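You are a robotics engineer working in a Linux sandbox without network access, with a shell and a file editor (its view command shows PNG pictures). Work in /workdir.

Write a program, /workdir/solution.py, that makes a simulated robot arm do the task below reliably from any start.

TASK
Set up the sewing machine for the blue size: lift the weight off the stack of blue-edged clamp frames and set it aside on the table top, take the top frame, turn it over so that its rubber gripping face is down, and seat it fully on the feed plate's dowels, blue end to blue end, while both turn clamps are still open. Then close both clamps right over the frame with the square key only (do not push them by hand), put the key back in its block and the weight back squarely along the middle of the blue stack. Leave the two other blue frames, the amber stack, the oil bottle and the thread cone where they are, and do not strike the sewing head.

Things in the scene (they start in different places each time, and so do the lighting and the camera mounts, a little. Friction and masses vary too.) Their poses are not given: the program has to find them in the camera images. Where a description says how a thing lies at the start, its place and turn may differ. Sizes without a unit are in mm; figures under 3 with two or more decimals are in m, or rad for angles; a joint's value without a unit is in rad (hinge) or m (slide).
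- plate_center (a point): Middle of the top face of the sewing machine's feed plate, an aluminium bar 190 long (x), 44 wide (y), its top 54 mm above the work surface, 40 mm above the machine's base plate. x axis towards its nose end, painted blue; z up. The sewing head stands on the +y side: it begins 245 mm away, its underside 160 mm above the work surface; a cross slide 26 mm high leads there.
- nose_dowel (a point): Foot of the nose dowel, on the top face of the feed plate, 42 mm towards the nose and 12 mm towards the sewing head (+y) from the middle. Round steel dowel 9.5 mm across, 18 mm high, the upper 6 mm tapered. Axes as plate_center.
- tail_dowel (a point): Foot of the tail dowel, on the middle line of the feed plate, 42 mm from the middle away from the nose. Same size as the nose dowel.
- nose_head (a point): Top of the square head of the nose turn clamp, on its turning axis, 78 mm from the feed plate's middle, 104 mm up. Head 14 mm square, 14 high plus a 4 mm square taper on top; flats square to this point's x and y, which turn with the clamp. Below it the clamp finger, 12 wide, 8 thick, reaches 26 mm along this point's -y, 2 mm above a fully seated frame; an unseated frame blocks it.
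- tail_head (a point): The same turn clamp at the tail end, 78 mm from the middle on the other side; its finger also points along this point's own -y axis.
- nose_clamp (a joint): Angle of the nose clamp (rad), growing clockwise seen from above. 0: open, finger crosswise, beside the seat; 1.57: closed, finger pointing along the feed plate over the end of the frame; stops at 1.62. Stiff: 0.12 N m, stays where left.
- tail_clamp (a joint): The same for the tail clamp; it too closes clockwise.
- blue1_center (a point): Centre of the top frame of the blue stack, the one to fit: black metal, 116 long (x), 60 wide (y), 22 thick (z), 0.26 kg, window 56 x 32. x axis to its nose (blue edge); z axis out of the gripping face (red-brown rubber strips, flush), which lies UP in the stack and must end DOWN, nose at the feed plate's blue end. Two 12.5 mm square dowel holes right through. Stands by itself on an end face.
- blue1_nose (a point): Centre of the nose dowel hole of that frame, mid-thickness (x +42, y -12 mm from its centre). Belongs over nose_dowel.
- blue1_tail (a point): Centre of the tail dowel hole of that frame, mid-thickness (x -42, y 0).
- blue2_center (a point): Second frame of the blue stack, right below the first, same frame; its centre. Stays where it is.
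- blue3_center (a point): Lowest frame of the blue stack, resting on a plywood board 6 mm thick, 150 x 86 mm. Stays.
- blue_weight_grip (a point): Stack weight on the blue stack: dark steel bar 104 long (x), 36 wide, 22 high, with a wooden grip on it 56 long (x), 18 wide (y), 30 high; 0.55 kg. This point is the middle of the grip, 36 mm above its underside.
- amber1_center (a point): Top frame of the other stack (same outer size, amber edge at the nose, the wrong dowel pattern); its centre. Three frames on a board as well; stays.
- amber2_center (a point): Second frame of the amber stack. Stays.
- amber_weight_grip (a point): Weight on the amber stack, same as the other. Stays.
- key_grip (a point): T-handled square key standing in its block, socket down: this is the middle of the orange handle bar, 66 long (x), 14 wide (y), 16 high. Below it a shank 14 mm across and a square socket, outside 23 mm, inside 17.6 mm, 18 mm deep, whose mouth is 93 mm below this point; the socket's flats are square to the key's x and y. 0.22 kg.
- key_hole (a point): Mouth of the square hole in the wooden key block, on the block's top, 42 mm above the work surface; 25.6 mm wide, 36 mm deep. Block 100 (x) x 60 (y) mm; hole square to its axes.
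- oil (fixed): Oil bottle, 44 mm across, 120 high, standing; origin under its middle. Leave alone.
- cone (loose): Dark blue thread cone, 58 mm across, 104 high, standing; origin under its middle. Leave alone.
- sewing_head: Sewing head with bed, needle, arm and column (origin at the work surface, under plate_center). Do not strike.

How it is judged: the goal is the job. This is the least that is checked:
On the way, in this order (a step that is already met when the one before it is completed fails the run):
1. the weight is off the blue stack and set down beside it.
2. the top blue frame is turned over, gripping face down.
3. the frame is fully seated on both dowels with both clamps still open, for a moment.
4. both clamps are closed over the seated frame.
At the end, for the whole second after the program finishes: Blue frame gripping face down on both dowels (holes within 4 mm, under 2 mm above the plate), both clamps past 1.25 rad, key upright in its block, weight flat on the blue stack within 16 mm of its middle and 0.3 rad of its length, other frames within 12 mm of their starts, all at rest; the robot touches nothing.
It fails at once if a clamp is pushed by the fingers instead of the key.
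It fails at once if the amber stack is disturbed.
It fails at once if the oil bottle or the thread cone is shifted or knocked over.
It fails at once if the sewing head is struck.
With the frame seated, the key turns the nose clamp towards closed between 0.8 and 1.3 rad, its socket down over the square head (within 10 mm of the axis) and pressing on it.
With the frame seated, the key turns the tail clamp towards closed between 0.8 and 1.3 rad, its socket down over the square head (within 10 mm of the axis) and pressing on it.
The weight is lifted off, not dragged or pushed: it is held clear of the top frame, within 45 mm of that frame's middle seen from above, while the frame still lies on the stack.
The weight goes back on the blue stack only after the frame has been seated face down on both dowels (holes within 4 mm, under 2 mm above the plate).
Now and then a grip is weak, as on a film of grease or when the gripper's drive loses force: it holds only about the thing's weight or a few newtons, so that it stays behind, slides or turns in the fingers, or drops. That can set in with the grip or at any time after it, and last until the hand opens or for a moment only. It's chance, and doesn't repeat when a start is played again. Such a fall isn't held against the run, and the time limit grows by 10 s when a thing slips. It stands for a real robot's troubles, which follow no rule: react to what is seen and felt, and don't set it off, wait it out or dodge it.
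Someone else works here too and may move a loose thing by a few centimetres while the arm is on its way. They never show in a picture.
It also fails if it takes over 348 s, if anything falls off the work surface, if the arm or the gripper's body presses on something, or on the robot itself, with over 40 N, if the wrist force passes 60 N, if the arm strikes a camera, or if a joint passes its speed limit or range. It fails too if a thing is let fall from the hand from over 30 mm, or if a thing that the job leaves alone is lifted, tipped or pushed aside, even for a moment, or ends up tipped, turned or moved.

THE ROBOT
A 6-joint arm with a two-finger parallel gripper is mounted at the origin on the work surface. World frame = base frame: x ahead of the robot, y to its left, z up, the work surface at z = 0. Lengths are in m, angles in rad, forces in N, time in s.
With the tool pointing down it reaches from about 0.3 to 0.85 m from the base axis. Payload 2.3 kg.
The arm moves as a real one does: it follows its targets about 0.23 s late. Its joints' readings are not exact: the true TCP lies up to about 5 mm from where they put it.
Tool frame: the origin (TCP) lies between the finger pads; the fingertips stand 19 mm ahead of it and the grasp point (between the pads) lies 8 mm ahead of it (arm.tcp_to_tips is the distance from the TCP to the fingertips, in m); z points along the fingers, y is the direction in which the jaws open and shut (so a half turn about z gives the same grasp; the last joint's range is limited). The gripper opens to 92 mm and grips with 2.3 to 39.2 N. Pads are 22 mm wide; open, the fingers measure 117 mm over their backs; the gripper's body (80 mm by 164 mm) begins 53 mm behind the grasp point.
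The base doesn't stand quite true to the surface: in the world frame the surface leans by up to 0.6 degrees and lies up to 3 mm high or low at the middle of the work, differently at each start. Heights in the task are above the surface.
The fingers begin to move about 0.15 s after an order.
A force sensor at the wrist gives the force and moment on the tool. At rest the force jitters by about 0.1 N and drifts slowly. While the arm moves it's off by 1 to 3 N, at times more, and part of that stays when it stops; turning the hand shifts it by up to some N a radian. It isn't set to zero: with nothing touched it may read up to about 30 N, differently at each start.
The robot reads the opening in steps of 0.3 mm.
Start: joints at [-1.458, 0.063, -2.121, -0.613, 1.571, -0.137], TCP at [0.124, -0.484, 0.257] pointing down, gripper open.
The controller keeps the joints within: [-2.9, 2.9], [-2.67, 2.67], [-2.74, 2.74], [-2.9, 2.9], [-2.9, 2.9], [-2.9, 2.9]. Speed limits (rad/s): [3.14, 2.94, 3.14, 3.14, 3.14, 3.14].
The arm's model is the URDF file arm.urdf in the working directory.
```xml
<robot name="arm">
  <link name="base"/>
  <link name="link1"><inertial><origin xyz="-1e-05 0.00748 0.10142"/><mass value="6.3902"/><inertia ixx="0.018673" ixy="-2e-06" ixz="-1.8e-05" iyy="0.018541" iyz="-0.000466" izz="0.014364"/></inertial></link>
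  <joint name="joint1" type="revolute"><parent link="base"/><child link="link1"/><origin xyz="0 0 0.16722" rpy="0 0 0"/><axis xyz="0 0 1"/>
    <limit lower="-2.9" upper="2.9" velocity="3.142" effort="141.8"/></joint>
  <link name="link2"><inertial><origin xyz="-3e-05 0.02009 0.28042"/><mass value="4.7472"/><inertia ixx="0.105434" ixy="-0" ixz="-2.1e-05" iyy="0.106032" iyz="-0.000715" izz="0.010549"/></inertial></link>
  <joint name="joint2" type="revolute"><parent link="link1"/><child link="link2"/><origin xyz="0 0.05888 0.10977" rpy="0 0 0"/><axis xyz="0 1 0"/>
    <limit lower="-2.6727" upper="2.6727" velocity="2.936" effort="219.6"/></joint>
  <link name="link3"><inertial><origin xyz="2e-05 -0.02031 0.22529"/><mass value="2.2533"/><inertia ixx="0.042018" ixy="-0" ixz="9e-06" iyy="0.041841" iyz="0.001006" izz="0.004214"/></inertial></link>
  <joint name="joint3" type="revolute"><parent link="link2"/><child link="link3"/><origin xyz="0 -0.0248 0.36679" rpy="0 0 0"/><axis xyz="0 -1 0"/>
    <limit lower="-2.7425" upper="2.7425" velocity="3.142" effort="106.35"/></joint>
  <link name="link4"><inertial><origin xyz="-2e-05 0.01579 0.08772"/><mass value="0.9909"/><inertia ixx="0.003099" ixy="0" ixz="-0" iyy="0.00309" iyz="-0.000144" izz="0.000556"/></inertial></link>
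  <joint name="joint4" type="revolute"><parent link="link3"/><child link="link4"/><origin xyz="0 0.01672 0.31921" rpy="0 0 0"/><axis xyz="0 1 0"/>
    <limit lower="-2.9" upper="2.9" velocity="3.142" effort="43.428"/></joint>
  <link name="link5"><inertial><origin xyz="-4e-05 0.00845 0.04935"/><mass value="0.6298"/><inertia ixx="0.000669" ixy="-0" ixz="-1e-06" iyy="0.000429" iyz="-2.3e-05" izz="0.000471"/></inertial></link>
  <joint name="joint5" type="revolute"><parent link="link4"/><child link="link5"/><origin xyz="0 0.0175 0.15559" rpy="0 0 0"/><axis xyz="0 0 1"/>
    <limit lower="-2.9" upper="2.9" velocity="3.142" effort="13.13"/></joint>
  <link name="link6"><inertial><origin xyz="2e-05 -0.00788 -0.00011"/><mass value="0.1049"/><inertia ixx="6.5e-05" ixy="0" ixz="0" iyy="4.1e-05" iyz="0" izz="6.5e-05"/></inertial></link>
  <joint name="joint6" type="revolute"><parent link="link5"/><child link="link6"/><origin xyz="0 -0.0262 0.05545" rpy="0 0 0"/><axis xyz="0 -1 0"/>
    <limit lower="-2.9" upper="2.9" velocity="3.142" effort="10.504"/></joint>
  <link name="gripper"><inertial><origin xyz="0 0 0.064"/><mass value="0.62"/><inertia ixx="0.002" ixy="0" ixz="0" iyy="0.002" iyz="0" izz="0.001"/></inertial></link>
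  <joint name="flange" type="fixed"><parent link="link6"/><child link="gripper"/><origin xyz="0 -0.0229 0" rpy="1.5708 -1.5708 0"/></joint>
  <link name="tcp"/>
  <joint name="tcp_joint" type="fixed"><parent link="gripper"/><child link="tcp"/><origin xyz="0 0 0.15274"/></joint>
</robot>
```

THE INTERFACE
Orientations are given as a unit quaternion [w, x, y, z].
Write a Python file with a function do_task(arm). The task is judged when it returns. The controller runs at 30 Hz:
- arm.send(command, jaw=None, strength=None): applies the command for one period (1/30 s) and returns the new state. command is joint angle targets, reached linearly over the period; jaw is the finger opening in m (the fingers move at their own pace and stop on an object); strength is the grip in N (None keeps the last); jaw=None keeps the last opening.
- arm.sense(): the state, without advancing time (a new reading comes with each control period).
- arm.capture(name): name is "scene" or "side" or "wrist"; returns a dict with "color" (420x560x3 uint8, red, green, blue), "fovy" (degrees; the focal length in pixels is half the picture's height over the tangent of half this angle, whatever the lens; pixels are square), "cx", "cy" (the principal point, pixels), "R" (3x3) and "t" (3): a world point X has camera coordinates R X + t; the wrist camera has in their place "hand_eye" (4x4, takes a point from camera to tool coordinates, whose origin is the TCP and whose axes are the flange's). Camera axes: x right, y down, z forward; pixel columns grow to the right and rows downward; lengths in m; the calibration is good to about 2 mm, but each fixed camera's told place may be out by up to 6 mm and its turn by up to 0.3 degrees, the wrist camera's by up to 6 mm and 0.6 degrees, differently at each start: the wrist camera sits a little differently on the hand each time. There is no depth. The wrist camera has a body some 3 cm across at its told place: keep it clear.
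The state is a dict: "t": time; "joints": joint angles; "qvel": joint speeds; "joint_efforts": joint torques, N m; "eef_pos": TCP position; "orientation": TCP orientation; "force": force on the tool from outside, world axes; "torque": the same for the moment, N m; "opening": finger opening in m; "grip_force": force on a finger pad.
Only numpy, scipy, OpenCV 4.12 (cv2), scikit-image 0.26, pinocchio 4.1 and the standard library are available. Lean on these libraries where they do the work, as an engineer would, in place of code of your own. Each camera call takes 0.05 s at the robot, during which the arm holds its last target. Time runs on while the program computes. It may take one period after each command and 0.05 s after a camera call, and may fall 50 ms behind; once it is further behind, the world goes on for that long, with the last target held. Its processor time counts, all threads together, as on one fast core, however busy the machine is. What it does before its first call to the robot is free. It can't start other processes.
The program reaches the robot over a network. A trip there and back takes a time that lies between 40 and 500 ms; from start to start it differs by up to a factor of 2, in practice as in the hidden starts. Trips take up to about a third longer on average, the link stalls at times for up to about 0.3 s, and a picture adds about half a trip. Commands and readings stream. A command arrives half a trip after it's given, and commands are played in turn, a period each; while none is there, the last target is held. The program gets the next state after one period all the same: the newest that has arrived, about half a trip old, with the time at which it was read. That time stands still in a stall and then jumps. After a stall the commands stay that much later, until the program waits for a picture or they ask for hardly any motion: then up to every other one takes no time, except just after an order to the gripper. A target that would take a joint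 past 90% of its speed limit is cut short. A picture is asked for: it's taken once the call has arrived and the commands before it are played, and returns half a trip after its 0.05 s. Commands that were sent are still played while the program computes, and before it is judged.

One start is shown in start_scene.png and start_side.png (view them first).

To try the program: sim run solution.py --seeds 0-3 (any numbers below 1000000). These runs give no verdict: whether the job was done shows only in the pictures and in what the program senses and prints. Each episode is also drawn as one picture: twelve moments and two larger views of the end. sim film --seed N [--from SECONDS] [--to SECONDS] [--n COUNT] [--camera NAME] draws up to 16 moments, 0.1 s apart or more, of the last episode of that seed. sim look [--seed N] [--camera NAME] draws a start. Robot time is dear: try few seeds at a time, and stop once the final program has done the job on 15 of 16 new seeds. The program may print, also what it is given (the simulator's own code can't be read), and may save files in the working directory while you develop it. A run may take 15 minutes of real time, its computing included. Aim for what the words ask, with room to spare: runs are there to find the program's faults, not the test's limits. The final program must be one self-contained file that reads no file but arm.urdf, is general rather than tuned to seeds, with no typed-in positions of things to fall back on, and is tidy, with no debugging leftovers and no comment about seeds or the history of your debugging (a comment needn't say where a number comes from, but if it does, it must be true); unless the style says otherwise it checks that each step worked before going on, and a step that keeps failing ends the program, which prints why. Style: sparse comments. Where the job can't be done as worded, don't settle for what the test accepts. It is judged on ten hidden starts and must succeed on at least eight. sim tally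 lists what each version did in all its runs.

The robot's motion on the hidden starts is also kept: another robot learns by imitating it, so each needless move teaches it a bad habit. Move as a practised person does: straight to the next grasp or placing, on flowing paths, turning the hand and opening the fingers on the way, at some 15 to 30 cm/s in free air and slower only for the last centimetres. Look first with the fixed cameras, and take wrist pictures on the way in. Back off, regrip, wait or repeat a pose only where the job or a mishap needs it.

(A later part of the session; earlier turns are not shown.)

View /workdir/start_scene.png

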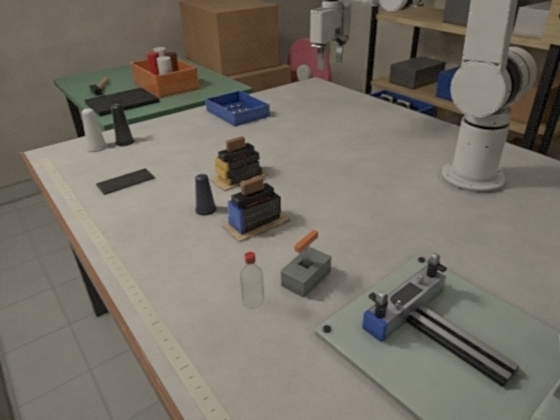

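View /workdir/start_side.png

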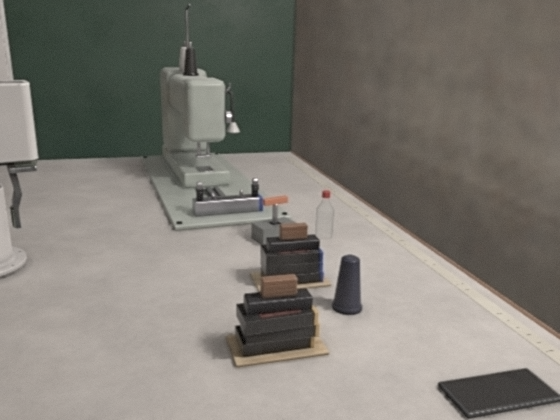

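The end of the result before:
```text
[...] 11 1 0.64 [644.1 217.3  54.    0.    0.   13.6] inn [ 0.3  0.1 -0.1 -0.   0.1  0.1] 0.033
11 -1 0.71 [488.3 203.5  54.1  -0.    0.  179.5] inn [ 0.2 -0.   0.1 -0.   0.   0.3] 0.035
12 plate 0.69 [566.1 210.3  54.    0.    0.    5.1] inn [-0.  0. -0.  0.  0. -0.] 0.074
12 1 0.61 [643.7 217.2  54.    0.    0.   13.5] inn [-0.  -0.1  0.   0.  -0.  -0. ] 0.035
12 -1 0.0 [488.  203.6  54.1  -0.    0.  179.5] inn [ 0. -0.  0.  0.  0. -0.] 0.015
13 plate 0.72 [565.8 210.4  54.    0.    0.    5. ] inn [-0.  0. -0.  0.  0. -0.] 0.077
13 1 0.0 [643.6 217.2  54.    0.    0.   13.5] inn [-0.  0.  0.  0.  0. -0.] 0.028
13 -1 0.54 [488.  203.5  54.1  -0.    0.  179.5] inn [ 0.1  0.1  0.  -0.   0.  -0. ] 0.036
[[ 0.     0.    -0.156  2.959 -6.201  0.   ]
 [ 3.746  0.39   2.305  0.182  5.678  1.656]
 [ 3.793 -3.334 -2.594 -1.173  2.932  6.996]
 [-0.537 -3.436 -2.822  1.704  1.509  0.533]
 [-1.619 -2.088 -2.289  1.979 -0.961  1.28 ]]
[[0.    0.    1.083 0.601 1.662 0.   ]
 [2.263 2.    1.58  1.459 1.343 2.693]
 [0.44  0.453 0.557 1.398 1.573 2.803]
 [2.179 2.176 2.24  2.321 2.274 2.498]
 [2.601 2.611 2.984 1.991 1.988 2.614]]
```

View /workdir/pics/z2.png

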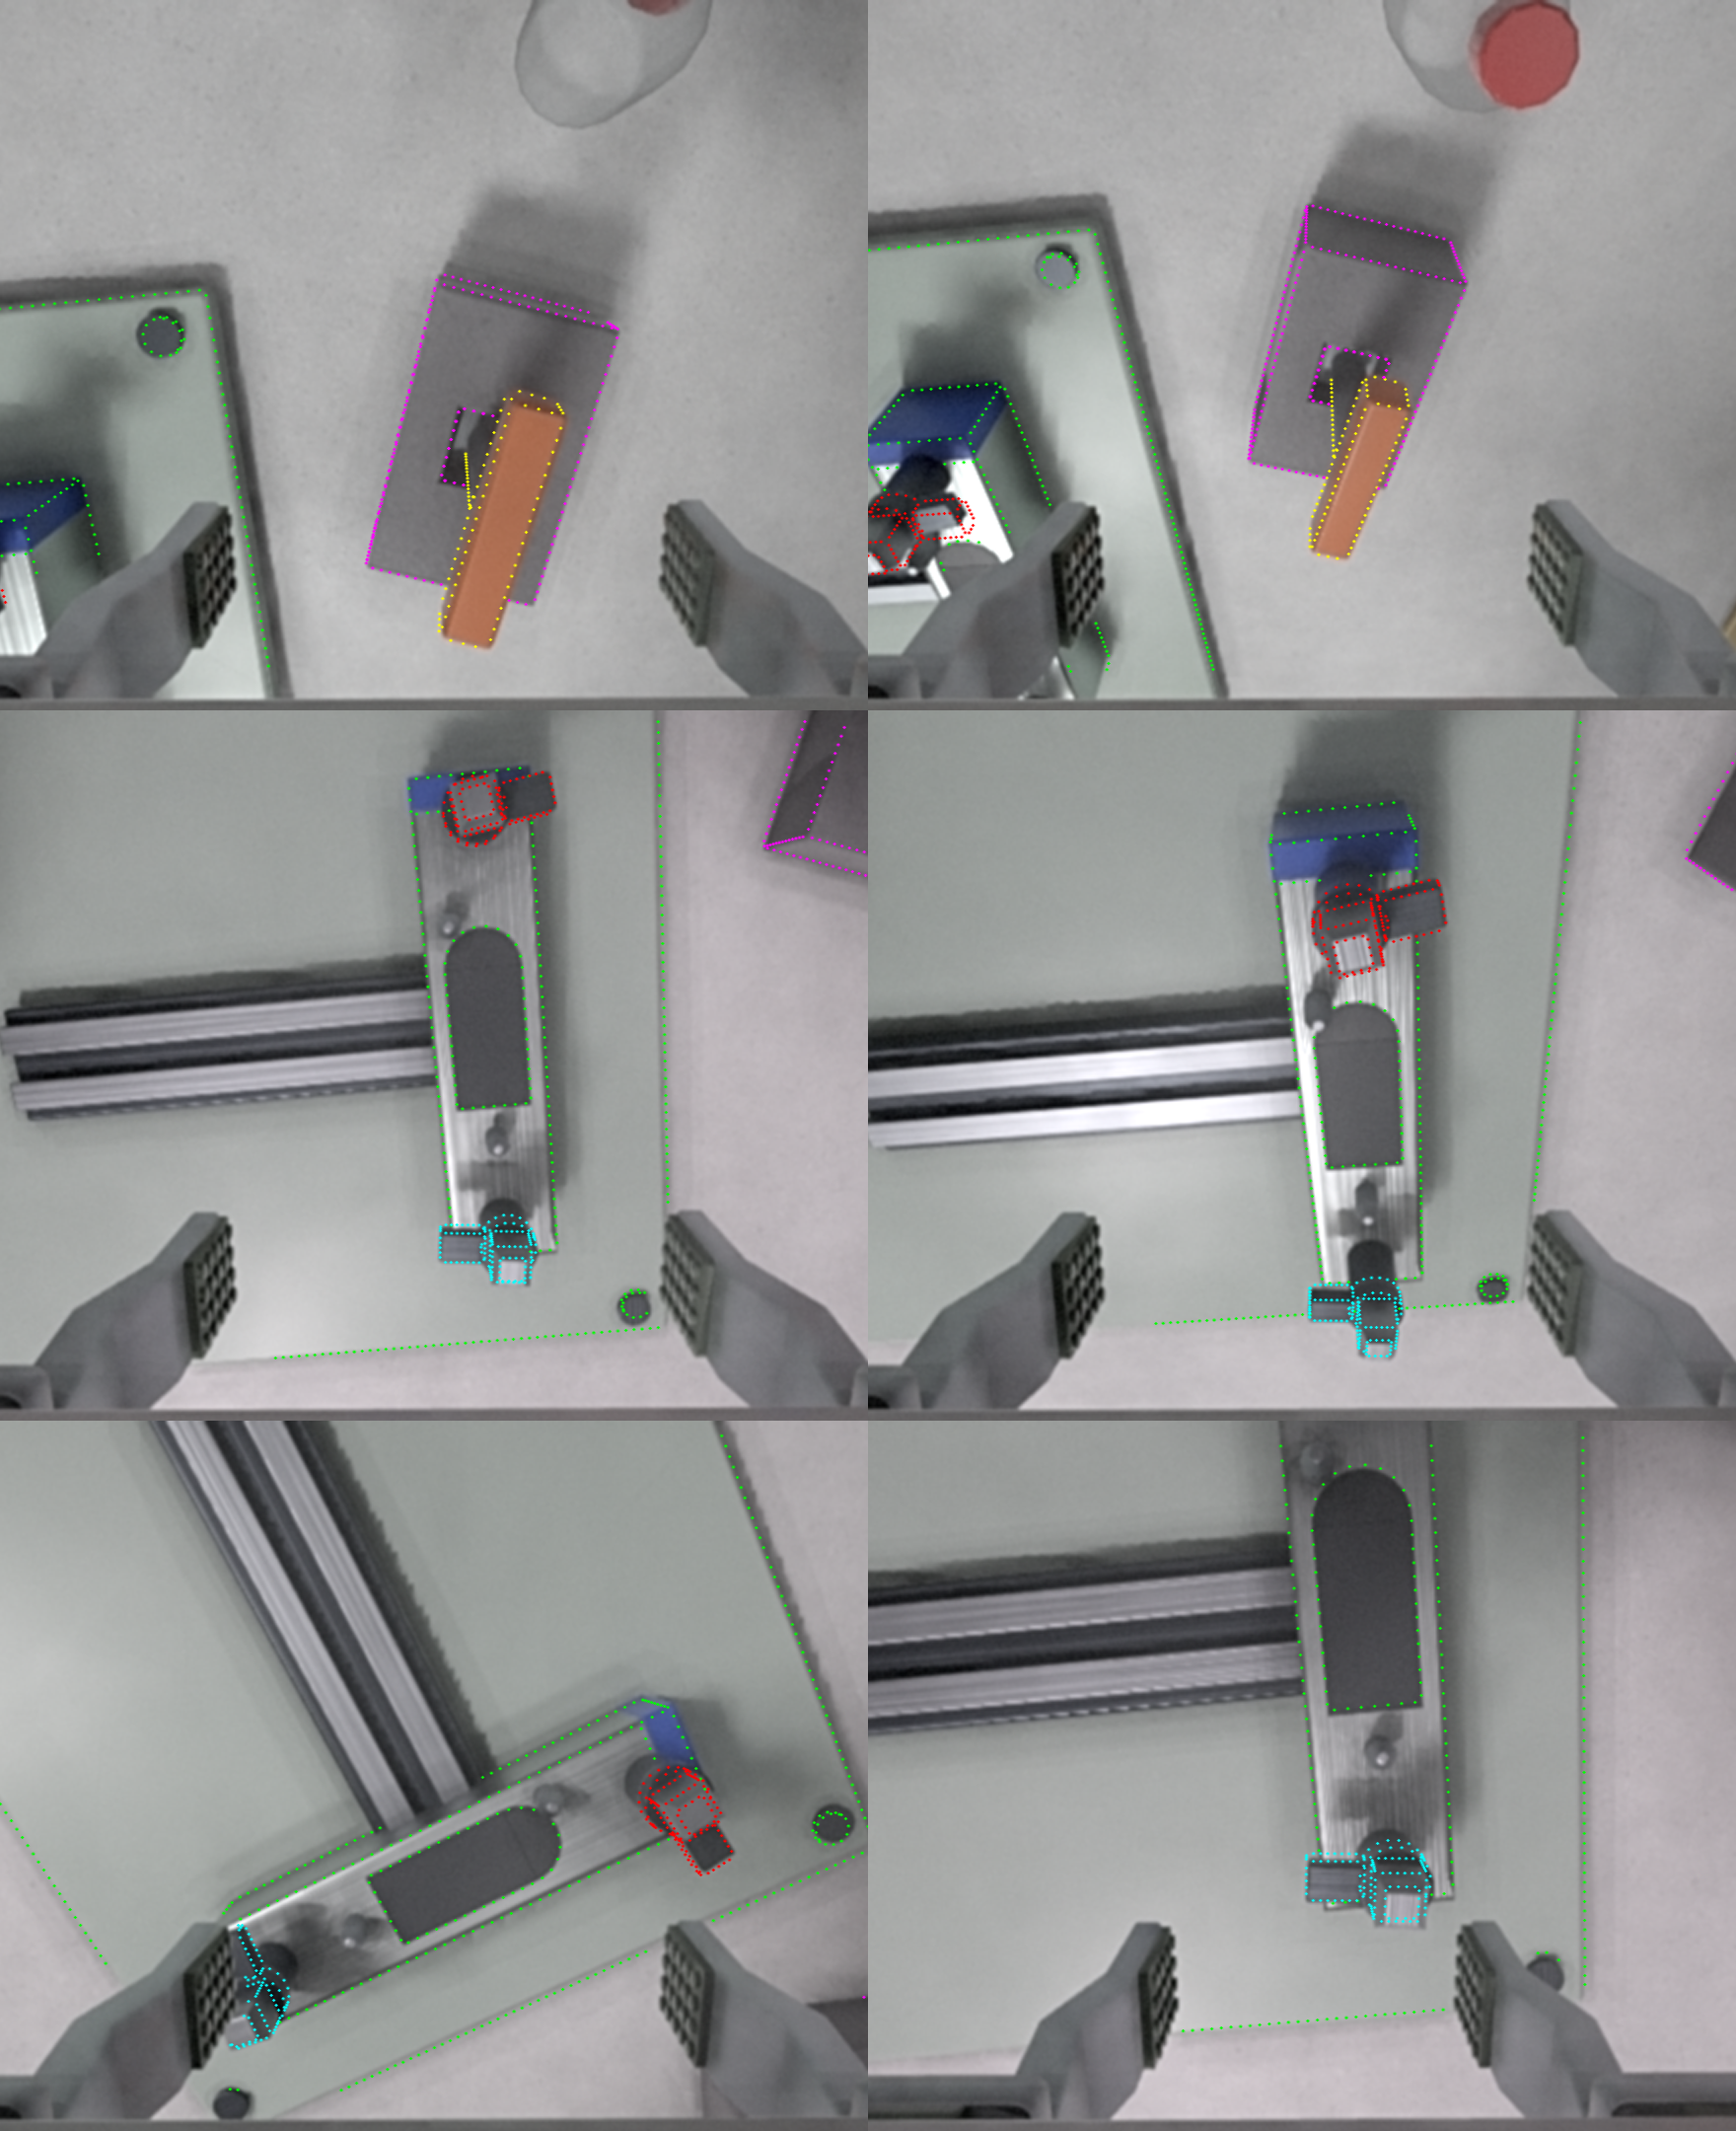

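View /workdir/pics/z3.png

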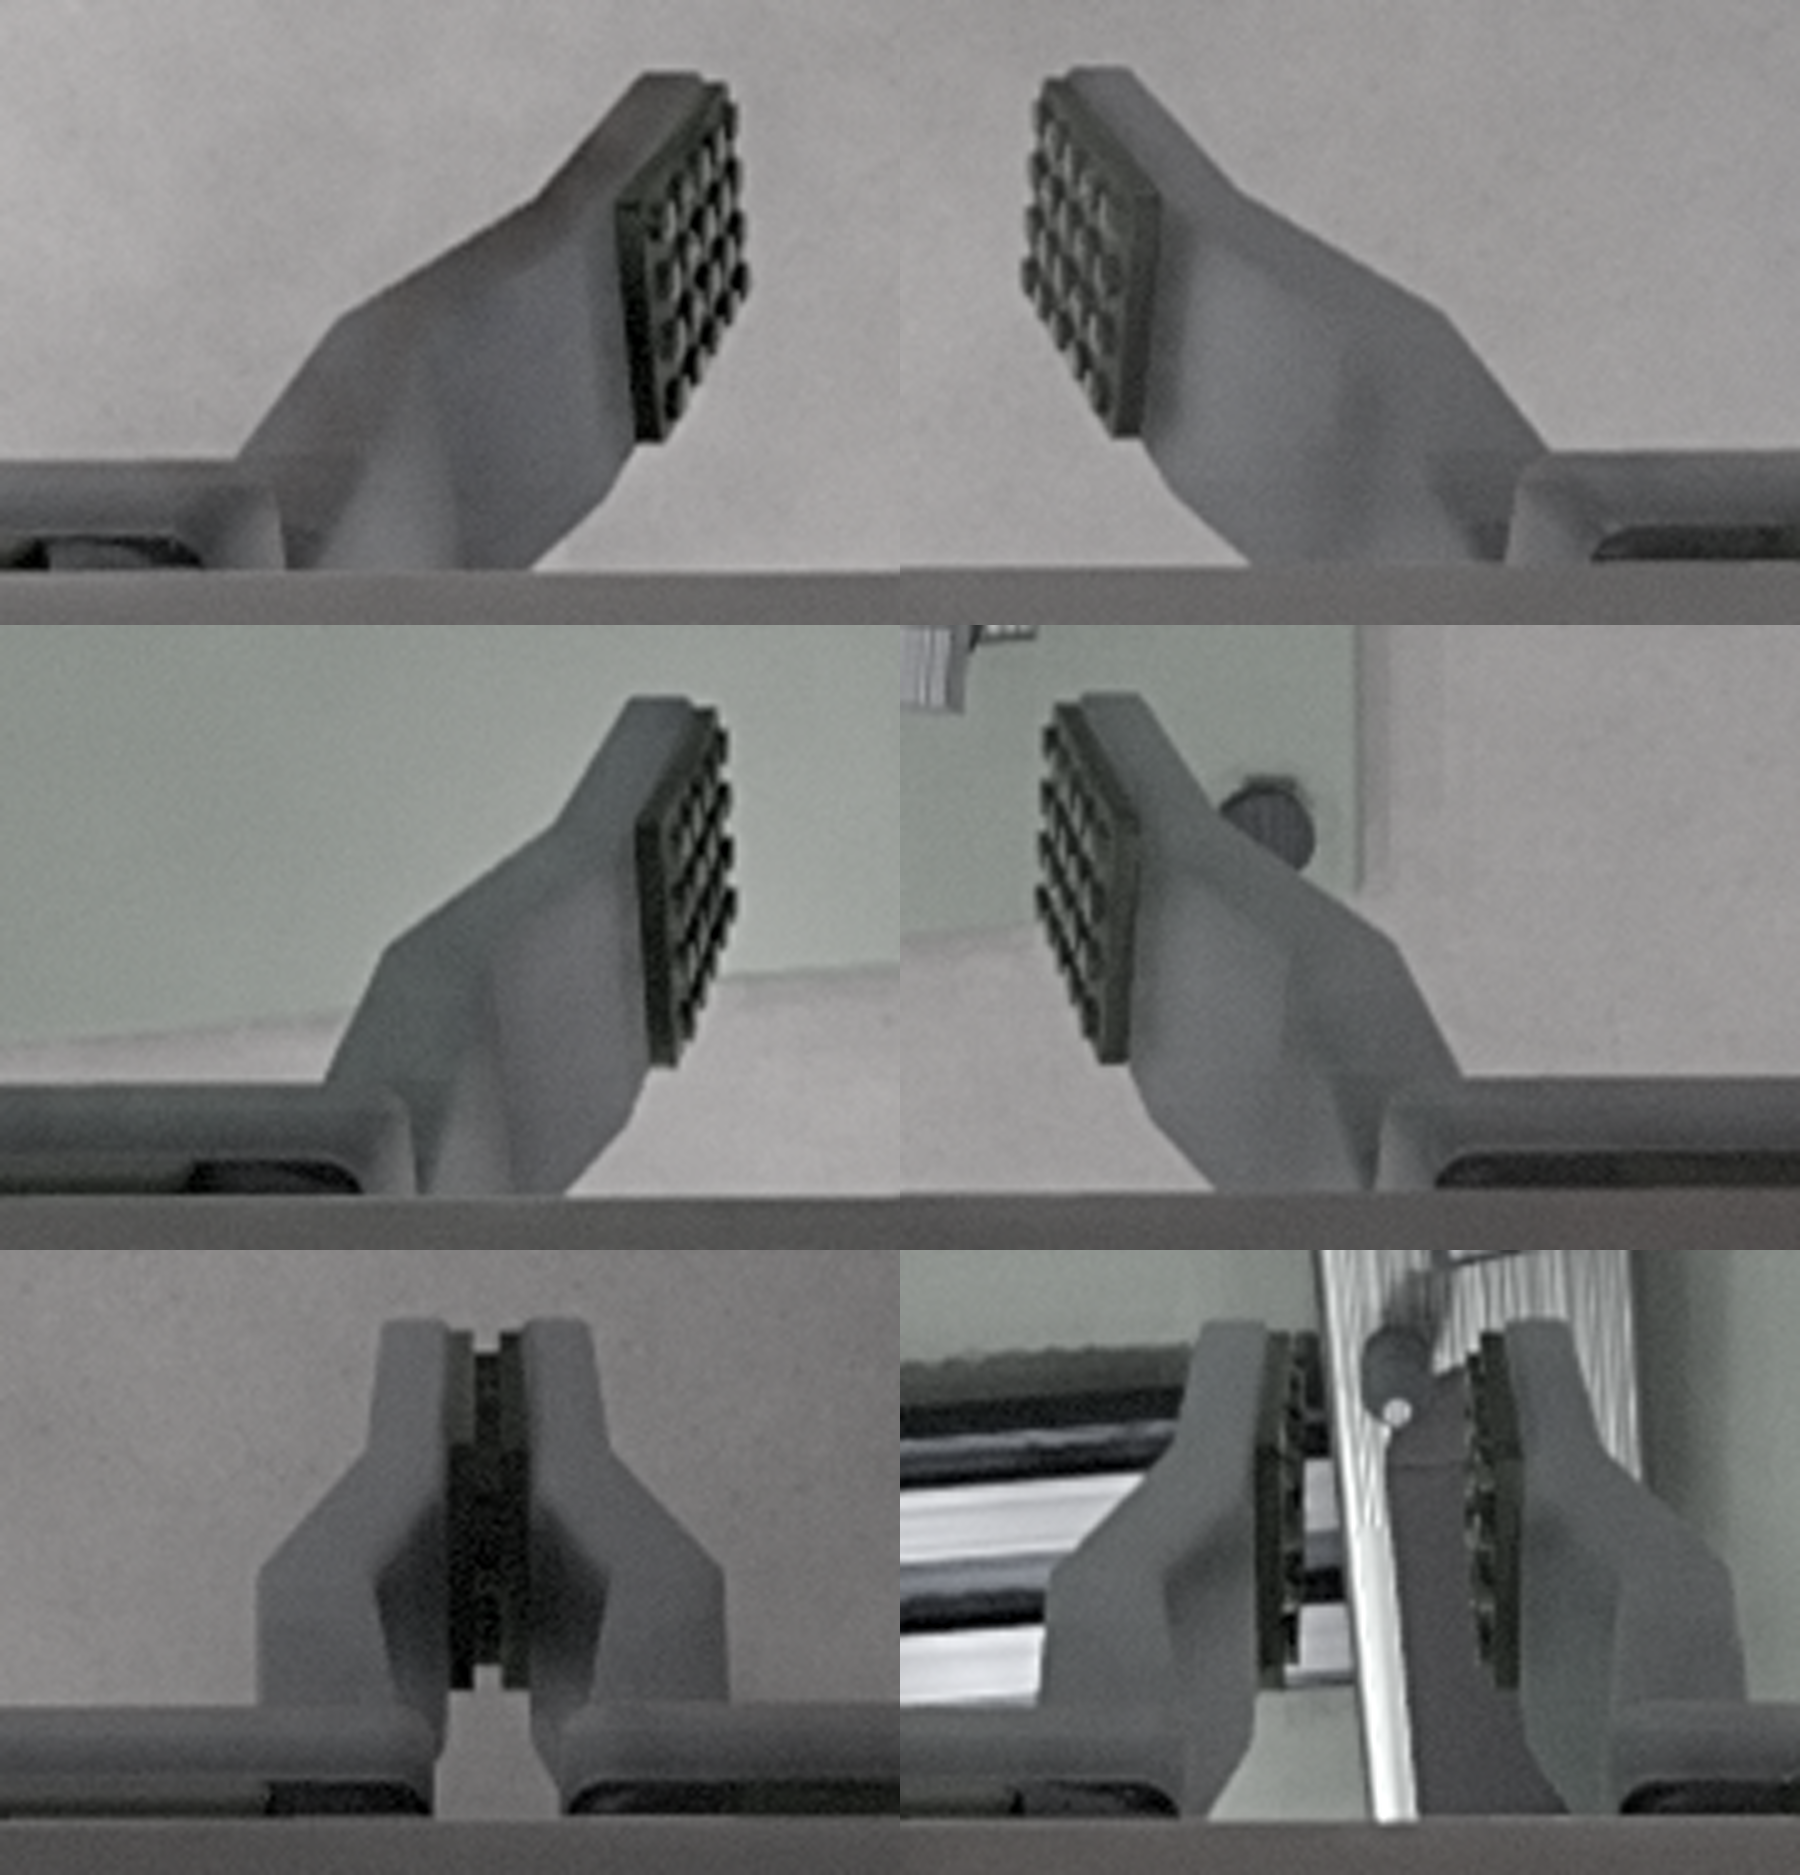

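```bash
cd /workdir; cat > dev/fing.py <<'E'
from lib import *
from scipy.optimize import least_squares
d=pickle.load(open('data/t_5338.pkl','rb'));S=d['shots'];he=pickle.load(open('data/he1.pkl','rb'))
v=View('wrist',S[0],None,0);H=inv(v.mount@nudge(he))
# panels: (x0 crop, panel x, panel y, side, opening)
pan=[(30,0,0,-1,91.8),(370,900,0,1,91.8),(70,0,625,-1,60),(330,900,625,1,60),(190,0,1250,-1,.5),(190,0,1250,1,.5)]
pts=dict(tipo=[(643,72),(1131,67),(630,697),(1140,693),(384,1320),(590,1318)],
 tipi=[(697,72),(1074,68),(687,697),(1083,694),(445,1320),(527,1318)],
 k1=[(537,199),(1240,193),(556,823),(1216,818),(368,1447),(611,1446)],
 k2=[(337,319),(1441,312),(387,946),(1392,939),(258,1573),(724,1570)],
 base=[(238,460),(1549,452),(325,1083),(1463,1077),(259,1706),(729,1703)],
 padf=[(616,203),(1160,197),(638,826),(1138,821),(445,1448),(528,1448)],
 padr=[(637,441),(1141,436),(651,1066),(1128,1062),(449,1690),(529,1690)],
 padri=[(661,441),(1115,436),(674,1066),(1101,1062),(474,1690),(501,1690)],
 padt=[(724,84),(1046,79),(715,709),(1056,704),(472,1332),(500,1332)],
 r1=[(603,500),(1180,497),(628,1120),(1152,1118),(444,1745),(535,1745)])
for n,P in pts.items():
    uv=np.array([((p[0]-a[1]+.5)/5-.5+a[0],(p[1]-a[2]+.5)/5-.5+240) for p,a in zip(P,pan)])
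    f=lambda x:(v.project(carry(H,np.array([(x[0],a[3]*(a[4]/2+x[1])+x[3],x[2]) for a in pan])*MM))-uv).ravel()
    r=least_squares(f,[10,0,0,0]);print(n,r.x,np.abs(r.fun).max())
E
python dev/fing.py
cat > dev/t3.py <<'E'
from lib import *
import solution as so
d=pickle.load(open('data/t_5338.pkl','rb'))
for k1 in (-.08,-.04,-.02,0,.02,.04,.08):
    tot=[]
    w=World();w.x[:18]=np.array([0,0,-.156,2.96,-6.2,0,3.746,.39,2.3,.18,5.68,1.66,3.79,-3.33,-2.59,-1.17,2.93,7])*MM
    for n,sh,T,I in (('p',PLATE,level((.566,.2103,.054),.088),(8,9,10,11,12,13,4,5,6)),('b',BLOCK,level((.6816,.0463,.042),-.255),(4,5,6,7,8,9))):
      t=Thing(n,sh);w.put(t,T,planar(.003,.02,.003,.02))
      for i in I:
        s=dict(d['shots'][i]);f=381.7;K=np.array([[f,0,s['cx']],[0,f,s['cy']],[0,0,1]]);s['color']=cv2.undistort(s['color'],K,np.array([k1,0,0,0.]))
        v=View('wrist',s,s['state']['joints'],s['state']['opening']);M,J=w.linearised(v,t)
        x,inf,su=align(v,sh,M,np.zeros(6),J@w.P@J.T,w.blockers(v,w.things),(6,4,3,2,2));M=M@nudge(x)
        ix=visible_edges(v,sh,M,w.blockers(v,w.things));X=carry(M,sh.points[ix]);g,st=v.nearest_edges(v.project(X),v.across(X,sh.along[ix]@M[:3,:3].T),2)
        tot.append(np.minimum(abs(g[st>.015]),1.5).mean())
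    print(k1,np.mean(tot).round(3),np.array(tot).round(2))
E
python dev/t3.py
```

```text
tipo [11.066  8.433 16.091  0.611] 0.5604210493183359
tipi [11.772  3.173 14.255  0.52 ] 0.6024977394916959
k1 [10.693  8.526 -7.471  0.477] 0.6653112192897765
k2 [ 10.753  14.553 -25.276   0.398] 1.4718242467715186
base [ 10.856  12.818 -40.695   0.428] 1.223491222362668
padf [10.537  2.718 -7.611  0.431] 0.7635249229549572
padr [-8.606  2.728 -8.4    0.447] 0.7779318117746357
padri [-8.396  0.758 -8.729  0.33 ] 0.7344312245819538
padt [10.76   0.919 14.146  0.511] 0.4595103261202098
r1 [ -8.696   2.942 -15.424   0.444] 1.451343454310063
-0.08 0.524 [0.68 0.62 0.7  0.47 0.49 0.62 0.71 0.44 0.66 0.44 0.31 0.37 0.41 0.52 0.41]
-0.04 0.484 [0.62 0.56 0.63 0.4  0.42 0.43 0.71 0.48 0.65 0.4  0.32 0.37 0.4  0.47 0.4 ]
-0.02 0.487 [0.62 0.59 0.62 0.42 0.41 0.64 0.68 0.43 0.64 0.39 0.32 0.37 0.41 0.4  0.38]
0 0.461 [0.62 0.55 0.62 0.44 0.39 0.64 0.6  0.45 0.41 0.37 0.32 0.37 0.4  0.36 0.37]
0.02 0.467 [0.65 0.58 0.62 0.49 0.38 0.53 0.63 0.43 0.47 0.37 0.33 0.37 0.41 0.38 0.35]
0.04 0.479 [0.62 0.6  0.69 0.35 0.38 0.53 0.62 0.5  0.5  0.38 0.34 0.38 0.41 0.45 0.43]
0.08 0.509 [0.66 0.53 0.67 0.45 0.45 0.51 0.65 0.51 0.62 0.38 0.36 0.39 0.41 0.58 0.48]
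```

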